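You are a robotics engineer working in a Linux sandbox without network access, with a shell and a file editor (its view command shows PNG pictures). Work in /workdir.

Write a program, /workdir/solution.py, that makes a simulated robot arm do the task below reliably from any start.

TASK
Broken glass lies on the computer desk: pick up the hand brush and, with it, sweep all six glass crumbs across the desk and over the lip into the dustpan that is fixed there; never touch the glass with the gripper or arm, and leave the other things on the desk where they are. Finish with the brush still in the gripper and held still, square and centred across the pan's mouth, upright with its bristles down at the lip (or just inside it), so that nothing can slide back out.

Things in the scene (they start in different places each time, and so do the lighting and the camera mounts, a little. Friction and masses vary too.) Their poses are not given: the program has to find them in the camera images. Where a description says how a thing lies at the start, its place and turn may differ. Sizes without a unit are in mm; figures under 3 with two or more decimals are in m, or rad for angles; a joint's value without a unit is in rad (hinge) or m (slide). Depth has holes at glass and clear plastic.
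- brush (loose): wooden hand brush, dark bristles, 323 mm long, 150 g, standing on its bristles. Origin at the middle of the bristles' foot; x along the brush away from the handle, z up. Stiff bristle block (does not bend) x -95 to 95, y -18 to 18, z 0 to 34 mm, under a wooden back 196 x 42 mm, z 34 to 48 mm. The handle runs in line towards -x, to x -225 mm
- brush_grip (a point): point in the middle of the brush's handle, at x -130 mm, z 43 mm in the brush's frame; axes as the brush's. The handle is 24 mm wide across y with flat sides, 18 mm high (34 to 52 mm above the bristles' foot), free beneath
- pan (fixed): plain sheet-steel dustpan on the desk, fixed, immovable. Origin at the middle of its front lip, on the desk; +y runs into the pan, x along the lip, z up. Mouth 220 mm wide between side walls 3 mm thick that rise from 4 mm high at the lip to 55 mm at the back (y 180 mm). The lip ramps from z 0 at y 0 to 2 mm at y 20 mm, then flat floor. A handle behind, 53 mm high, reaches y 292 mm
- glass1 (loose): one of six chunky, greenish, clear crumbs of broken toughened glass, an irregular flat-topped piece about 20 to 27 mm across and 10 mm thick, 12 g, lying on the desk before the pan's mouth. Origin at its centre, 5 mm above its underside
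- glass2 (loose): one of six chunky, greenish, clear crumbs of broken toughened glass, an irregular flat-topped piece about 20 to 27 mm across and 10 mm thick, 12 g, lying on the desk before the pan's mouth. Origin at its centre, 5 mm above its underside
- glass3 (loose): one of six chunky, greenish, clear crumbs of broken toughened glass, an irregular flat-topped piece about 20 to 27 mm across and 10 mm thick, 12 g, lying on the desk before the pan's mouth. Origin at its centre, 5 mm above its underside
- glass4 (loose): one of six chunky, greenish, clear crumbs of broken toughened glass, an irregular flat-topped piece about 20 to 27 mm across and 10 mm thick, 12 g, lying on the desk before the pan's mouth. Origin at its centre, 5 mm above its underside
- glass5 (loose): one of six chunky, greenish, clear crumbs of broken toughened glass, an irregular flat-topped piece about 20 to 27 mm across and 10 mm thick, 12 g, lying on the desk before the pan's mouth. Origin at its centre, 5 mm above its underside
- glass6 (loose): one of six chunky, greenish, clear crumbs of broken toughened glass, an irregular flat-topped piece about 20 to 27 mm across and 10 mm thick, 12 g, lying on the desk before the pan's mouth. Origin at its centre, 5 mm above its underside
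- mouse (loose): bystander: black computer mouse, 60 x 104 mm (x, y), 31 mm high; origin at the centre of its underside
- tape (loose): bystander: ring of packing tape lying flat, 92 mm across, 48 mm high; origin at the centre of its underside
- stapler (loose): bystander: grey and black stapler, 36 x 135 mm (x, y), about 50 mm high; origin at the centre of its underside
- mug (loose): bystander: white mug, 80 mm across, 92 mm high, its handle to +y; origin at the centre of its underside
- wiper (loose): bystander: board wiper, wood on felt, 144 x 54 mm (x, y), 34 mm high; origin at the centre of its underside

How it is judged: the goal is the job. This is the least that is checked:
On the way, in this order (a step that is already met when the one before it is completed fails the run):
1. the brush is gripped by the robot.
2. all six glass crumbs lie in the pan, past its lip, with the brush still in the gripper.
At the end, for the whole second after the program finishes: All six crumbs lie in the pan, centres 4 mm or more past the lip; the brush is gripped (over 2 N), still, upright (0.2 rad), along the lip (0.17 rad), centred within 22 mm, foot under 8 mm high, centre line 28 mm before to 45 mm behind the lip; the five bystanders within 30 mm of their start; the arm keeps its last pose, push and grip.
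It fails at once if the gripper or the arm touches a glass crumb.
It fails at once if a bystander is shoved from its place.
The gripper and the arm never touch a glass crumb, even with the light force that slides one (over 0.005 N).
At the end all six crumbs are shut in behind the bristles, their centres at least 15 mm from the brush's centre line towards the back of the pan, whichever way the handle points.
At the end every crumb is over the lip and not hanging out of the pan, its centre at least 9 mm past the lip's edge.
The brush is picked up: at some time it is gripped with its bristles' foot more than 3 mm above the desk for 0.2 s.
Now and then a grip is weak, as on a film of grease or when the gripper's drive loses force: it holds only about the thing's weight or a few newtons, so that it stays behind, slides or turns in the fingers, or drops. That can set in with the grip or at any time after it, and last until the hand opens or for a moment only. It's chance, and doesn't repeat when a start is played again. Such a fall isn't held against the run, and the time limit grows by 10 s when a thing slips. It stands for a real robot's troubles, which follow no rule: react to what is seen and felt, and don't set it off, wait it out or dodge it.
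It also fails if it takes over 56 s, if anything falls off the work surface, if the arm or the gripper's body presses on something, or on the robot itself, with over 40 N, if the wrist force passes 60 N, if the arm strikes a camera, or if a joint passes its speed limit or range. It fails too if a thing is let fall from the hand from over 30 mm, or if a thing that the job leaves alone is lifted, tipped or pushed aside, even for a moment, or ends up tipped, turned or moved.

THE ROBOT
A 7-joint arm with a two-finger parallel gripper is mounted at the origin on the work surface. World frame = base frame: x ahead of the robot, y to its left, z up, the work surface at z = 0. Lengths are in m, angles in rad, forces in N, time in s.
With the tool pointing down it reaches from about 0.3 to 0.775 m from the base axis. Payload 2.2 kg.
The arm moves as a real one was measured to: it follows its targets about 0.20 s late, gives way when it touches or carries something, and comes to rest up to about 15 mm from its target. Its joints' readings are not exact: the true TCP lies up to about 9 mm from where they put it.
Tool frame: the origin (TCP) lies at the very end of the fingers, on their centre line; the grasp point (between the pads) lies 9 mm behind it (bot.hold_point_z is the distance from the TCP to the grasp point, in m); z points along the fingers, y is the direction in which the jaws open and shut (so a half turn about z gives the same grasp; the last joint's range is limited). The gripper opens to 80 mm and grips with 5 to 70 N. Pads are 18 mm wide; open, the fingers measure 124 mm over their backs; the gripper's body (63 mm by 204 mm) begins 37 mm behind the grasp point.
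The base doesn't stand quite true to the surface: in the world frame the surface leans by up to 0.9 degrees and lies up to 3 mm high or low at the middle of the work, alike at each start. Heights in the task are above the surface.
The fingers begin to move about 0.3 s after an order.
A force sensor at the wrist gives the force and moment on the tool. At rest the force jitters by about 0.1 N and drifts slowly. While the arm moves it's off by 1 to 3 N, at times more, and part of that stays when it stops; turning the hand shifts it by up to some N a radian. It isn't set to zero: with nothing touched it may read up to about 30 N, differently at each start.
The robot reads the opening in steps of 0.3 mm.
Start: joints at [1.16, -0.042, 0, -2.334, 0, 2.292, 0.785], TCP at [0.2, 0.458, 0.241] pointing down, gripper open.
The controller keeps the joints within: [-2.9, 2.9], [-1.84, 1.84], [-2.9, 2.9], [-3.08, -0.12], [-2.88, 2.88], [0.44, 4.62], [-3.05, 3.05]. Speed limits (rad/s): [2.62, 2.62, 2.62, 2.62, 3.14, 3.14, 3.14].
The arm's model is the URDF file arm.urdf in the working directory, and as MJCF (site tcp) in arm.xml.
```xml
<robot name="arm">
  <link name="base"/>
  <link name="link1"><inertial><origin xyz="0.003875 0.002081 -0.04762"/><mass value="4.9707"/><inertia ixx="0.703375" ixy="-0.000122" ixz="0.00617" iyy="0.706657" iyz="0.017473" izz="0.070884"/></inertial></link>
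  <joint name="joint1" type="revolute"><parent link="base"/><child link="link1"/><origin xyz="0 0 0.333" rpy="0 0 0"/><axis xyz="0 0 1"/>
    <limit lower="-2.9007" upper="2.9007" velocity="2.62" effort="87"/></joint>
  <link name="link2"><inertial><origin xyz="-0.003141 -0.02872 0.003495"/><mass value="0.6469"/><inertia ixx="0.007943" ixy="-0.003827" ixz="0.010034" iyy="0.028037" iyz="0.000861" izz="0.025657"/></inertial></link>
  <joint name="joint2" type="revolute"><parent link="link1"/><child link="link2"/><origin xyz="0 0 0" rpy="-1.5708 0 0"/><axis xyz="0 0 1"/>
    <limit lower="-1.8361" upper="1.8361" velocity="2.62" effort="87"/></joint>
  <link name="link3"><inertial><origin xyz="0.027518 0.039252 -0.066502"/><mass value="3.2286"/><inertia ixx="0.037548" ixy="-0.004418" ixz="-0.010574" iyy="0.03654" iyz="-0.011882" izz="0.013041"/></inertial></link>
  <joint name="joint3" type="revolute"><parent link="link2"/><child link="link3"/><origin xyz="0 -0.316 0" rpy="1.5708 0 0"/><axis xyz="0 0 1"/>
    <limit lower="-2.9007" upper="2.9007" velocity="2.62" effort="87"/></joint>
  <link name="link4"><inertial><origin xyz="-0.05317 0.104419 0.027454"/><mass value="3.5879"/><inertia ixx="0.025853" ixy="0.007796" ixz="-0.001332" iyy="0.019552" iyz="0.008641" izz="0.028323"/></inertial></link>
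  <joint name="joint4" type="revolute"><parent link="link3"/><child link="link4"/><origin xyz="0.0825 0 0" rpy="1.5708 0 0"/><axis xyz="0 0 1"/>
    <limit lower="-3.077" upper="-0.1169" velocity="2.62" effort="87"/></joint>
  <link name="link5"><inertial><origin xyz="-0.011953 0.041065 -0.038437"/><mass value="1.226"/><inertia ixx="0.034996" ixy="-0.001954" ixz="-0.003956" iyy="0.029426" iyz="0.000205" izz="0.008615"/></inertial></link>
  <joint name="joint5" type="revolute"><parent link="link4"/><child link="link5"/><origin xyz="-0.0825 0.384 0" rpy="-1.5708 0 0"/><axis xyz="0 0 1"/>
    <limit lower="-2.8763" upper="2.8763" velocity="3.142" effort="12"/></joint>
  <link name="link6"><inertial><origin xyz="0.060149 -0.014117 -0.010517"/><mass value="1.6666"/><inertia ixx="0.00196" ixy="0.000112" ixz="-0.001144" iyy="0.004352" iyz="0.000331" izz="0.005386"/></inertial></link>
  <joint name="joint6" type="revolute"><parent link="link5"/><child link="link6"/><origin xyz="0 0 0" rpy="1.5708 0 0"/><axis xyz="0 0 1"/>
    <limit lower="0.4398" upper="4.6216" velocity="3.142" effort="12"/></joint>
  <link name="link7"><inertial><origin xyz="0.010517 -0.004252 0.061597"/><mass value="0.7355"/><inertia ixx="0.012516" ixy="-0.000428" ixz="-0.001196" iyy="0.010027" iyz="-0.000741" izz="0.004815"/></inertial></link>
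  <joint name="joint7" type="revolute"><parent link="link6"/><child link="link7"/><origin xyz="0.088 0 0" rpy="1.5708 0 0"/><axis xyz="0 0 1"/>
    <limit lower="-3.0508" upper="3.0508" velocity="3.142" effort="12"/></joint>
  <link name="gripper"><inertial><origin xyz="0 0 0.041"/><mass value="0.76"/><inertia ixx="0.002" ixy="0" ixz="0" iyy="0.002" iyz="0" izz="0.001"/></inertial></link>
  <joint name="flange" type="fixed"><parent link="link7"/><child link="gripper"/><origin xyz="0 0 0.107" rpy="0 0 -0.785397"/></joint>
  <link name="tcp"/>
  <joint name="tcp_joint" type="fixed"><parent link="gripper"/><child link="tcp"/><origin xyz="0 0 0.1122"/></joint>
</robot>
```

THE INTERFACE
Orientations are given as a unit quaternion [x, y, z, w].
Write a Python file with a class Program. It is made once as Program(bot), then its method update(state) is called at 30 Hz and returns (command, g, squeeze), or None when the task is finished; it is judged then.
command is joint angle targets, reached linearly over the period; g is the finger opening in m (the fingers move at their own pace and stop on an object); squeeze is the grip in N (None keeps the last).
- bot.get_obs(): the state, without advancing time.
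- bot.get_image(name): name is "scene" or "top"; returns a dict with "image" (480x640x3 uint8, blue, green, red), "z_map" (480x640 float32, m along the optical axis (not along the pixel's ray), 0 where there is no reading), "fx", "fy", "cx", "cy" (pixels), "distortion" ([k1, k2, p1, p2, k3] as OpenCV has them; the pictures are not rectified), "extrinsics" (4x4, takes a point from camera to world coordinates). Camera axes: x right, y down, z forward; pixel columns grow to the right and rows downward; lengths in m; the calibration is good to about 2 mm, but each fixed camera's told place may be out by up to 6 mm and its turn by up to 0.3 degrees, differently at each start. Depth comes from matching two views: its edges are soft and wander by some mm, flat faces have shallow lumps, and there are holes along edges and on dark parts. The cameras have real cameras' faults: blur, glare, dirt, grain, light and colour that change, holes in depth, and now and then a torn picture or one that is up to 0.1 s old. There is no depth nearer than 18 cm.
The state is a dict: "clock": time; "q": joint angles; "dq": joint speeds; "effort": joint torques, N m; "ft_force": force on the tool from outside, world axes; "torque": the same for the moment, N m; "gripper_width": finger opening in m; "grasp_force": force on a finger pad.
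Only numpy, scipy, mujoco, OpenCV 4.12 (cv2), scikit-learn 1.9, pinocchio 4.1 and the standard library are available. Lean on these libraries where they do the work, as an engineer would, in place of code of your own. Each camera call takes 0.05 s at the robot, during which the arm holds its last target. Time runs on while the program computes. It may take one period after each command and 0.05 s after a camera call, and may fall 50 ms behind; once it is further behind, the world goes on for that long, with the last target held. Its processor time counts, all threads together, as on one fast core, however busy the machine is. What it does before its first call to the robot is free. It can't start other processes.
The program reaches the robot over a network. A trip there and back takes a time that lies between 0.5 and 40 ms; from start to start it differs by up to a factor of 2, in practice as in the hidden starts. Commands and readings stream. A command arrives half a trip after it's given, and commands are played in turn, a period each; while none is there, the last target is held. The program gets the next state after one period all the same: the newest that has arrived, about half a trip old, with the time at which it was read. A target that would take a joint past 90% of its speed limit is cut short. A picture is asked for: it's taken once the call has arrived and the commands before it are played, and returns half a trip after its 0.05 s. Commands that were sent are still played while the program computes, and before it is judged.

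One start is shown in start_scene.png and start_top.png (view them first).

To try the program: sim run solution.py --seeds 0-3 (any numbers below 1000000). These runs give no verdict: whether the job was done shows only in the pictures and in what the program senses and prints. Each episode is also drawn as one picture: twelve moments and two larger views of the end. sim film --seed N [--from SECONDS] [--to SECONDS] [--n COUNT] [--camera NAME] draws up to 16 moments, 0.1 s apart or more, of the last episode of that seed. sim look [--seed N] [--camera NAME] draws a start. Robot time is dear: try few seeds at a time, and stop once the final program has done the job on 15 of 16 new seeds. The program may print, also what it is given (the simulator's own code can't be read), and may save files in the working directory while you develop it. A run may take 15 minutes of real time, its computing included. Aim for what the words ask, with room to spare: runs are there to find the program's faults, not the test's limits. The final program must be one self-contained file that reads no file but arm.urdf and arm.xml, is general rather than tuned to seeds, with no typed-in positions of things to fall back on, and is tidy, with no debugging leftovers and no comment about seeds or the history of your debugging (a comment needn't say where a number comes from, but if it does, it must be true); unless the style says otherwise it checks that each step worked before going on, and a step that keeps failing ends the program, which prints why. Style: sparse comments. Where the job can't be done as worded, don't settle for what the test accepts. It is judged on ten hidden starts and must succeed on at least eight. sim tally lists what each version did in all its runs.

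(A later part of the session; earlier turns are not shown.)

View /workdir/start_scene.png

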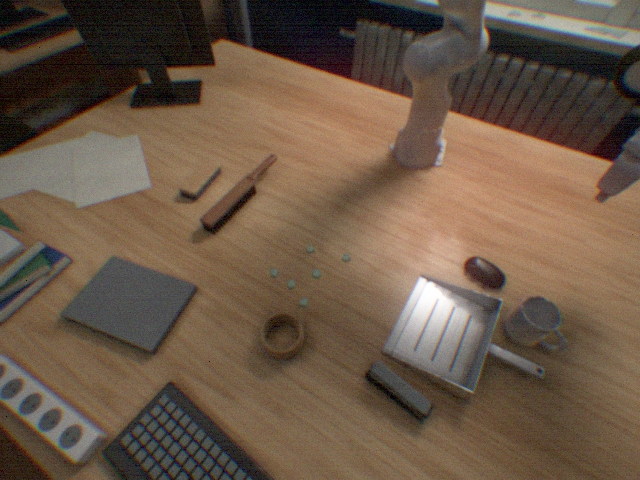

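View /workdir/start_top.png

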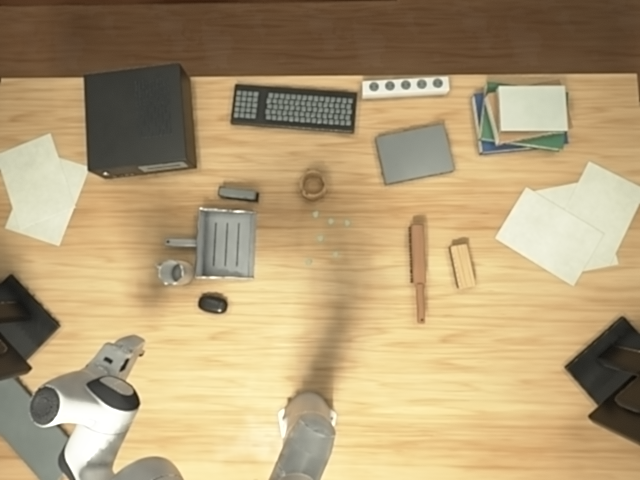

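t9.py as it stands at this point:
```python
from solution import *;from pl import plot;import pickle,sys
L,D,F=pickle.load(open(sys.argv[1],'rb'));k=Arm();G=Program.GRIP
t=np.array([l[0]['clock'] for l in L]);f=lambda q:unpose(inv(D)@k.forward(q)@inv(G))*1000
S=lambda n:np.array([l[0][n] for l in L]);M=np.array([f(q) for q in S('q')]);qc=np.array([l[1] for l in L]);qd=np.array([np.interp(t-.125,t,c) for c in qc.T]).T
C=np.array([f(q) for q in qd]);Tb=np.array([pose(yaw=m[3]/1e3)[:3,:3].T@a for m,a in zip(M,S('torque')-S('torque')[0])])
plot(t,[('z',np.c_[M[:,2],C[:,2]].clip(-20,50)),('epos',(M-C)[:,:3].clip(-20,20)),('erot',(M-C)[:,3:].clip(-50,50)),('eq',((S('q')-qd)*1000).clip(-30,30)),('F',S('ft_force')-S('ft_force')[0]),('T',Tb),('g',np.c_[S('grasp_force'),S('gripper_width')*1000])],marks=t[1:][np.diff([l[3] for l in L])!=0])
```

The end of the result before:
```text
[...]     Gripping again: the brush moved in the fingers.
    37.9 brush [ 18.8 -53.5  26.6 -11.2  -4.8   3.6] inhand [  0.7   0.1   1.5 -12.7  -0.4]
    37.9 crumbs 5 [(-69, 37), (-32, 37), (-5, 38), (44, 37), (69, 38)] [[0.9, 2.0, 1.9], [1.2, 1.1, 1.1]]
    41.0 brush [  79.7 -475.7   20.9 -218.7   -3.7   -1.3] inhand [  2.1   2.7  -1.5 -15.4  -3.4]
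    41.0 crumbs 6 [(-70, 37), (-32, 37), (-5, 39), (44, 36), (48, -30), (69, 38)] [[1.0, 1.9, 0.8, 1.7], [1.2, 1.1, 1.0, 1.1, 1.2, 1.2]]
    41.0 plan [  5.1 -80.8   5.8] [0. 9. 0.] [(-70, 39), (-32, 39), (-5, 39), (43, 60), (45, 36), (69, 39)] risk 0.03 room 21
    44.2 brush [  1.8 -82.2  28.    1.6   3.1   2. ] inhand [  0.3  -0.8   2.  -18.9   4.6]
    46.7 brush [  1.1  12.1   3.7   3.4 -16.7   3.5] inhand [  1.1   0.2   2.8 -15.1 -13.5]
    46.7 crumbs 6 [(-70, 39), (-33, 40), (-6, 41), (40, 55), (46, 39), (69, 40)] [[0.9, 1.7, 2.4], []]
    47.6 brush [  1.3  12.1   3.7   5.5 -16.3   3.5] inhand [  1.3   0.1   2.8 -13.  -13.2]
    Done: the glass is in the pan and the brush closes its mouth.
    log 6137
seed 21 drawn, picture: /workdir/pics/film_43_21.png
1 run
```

```bash
cd /workdir; sim film --seed 21 --from 18.5 --to 26 --n 16 --camera scene; sim film --seed 4 --from 8.6 --to 16 --n 16 --camera scene; python t9.py logs/6137.pkl; mv a.png b.png; python t9.py logs/5632.pkl
```

View /workdir/a.png

View /workdir/b.png

```text
picture: /workdir/pics/part_0_21.png
picture: /workdir/pics/part_1_4.png
```

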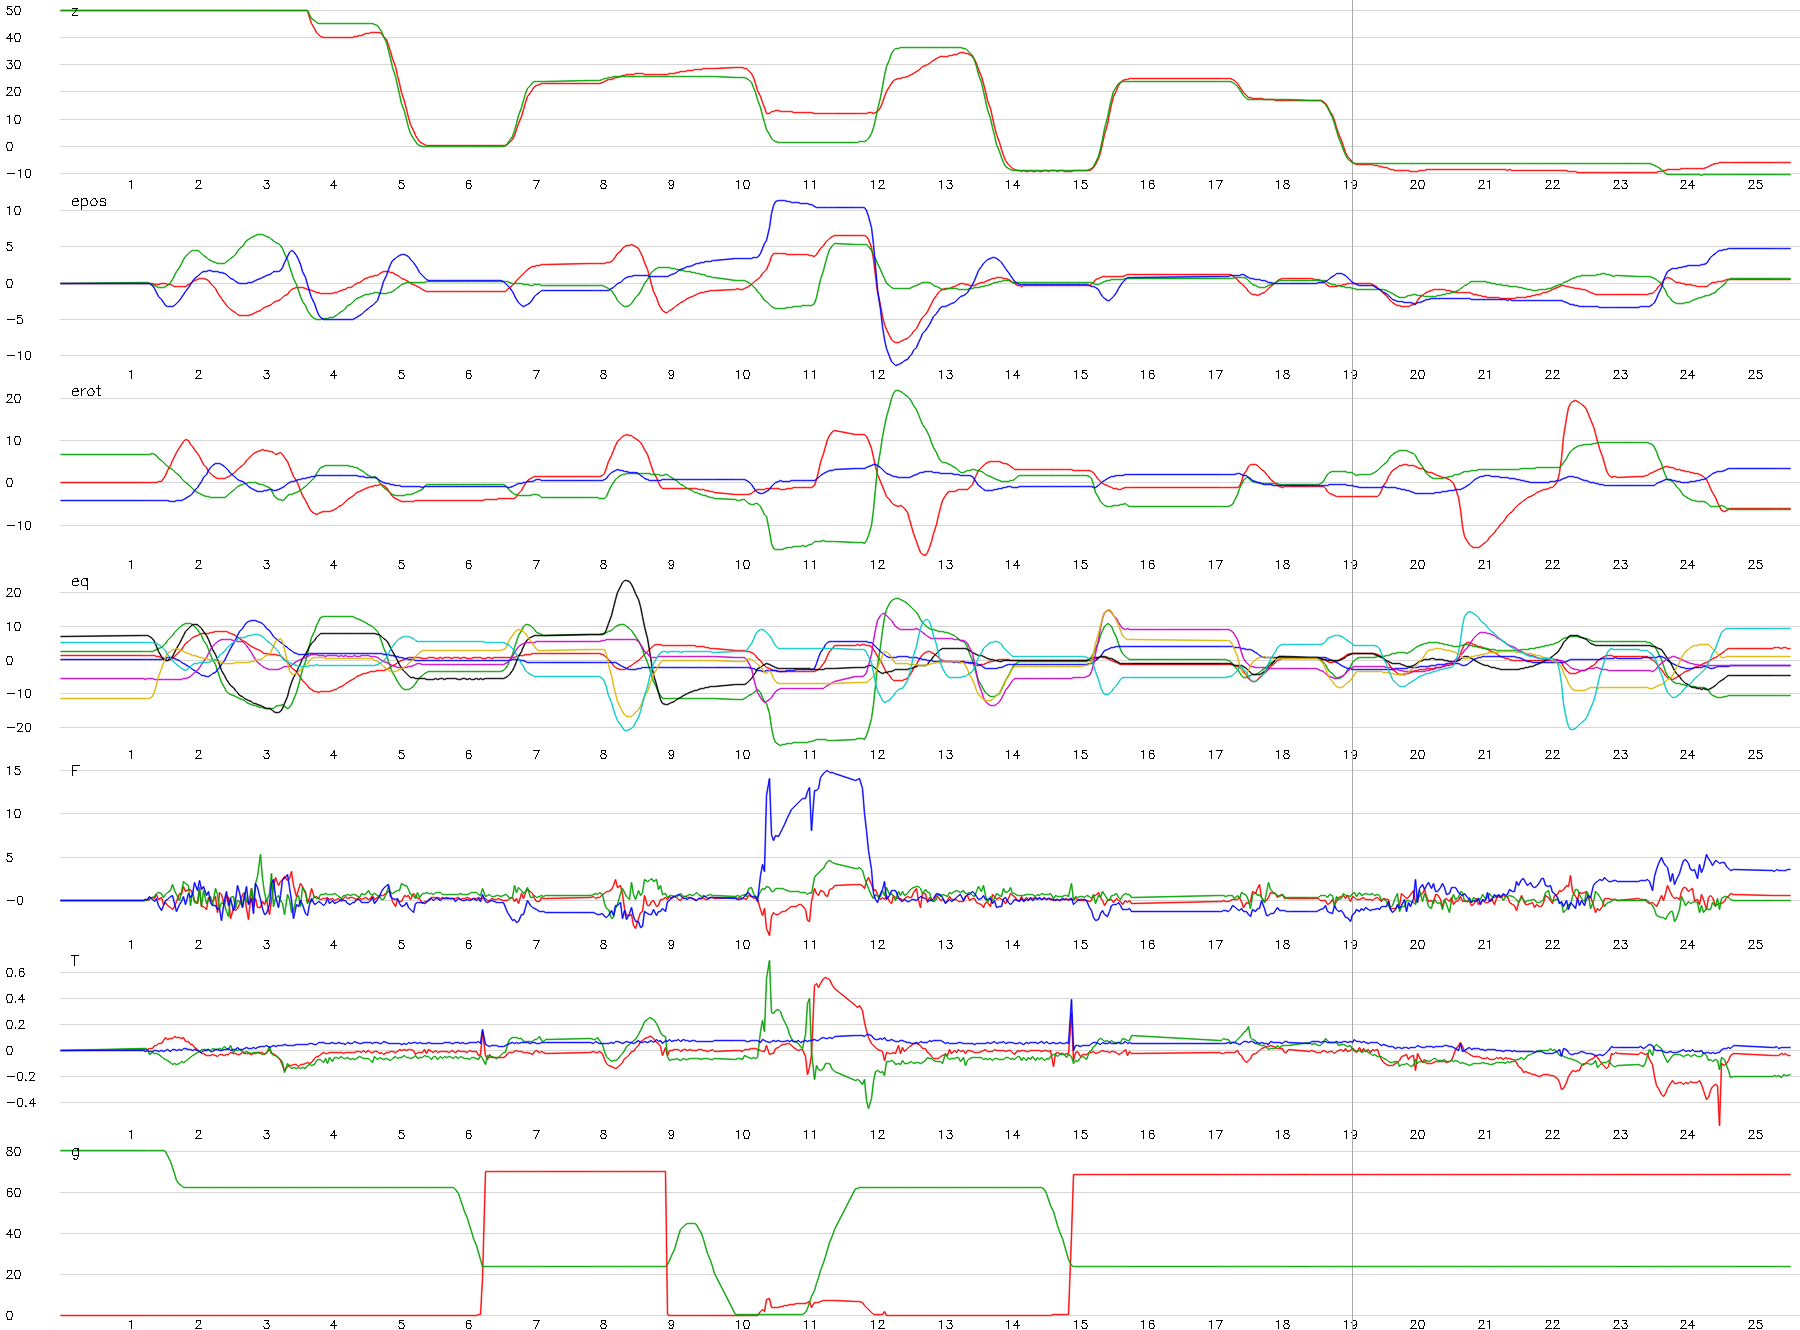

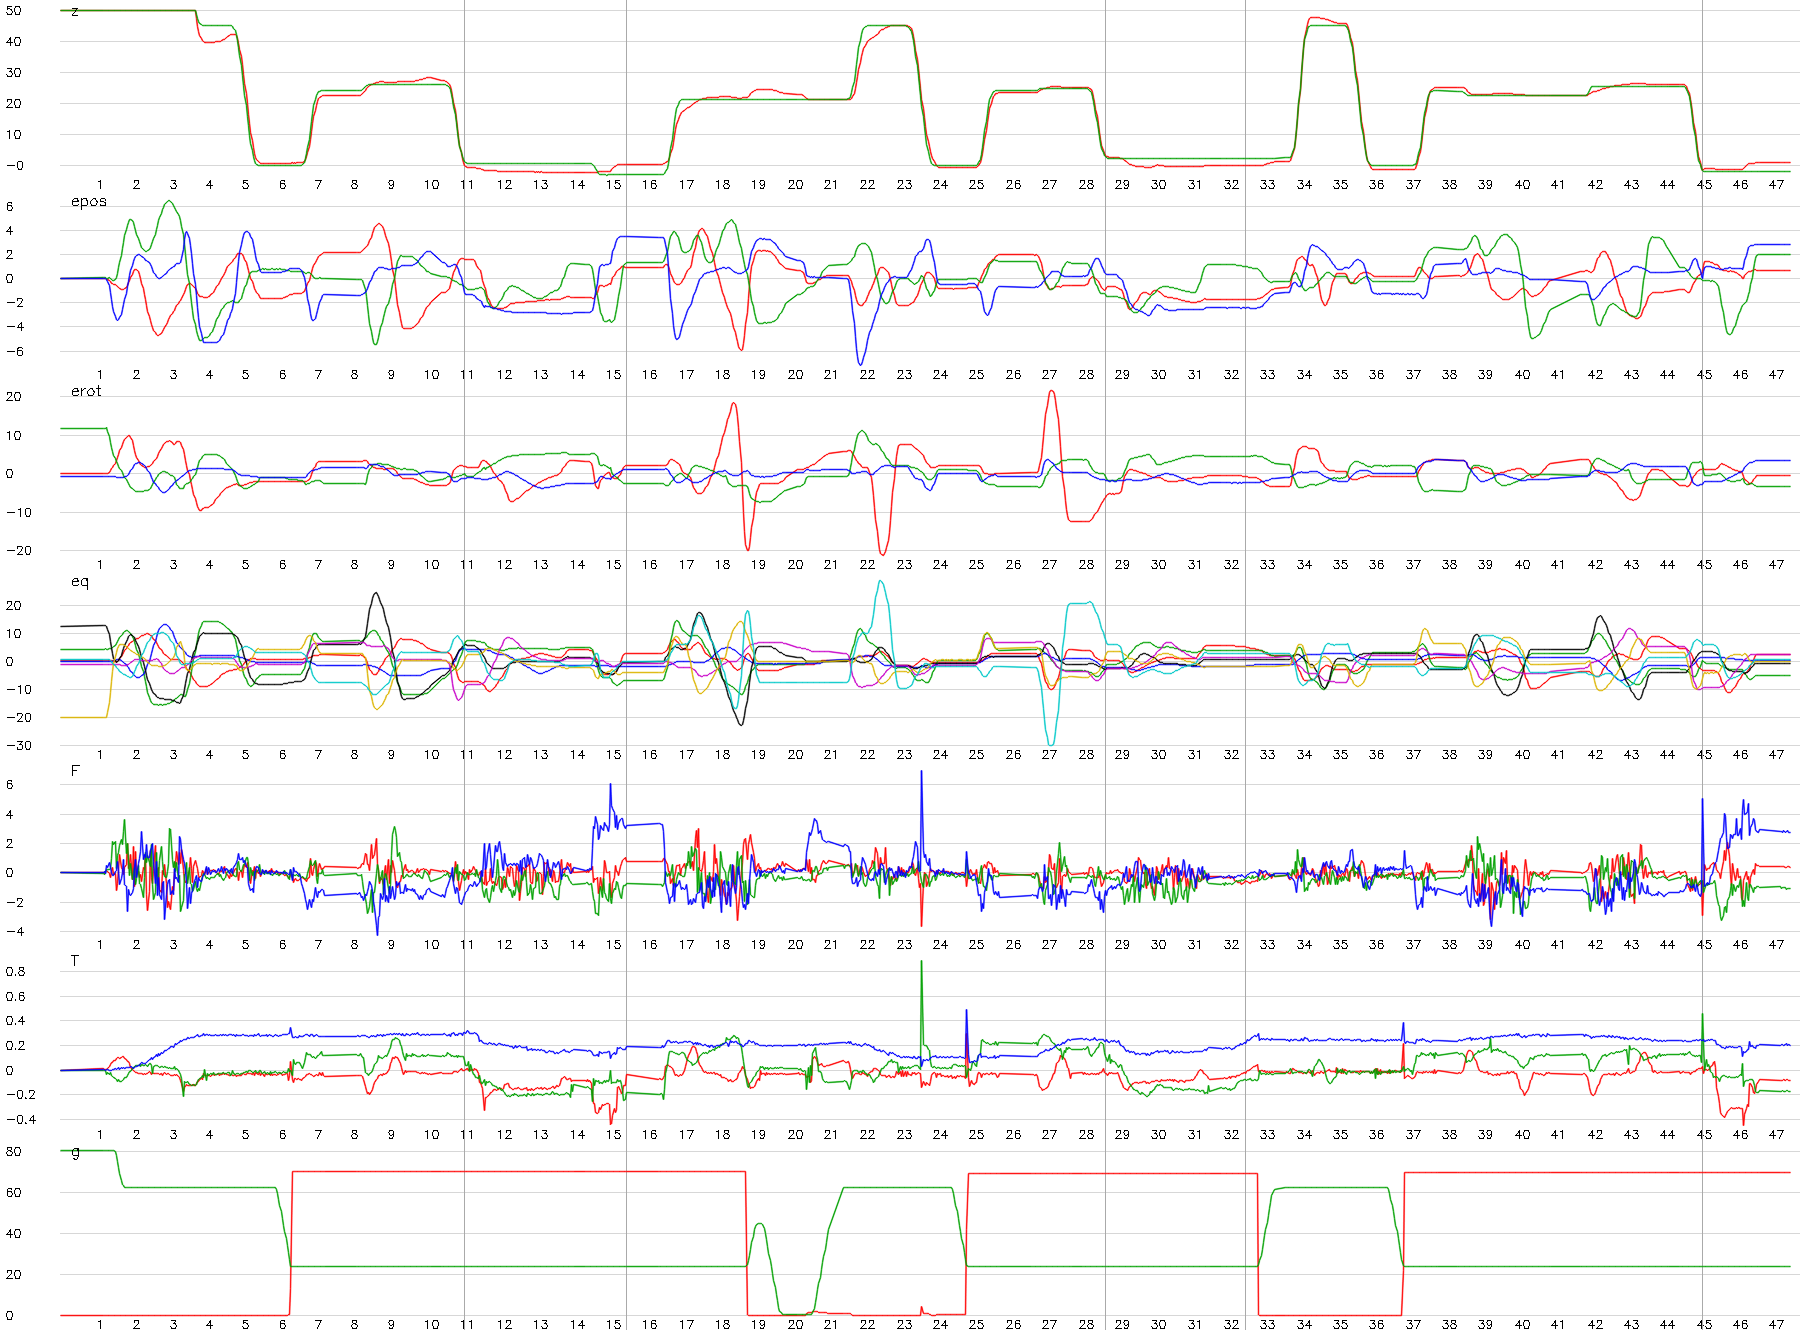

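View /workdir/pics/part_0_21.png

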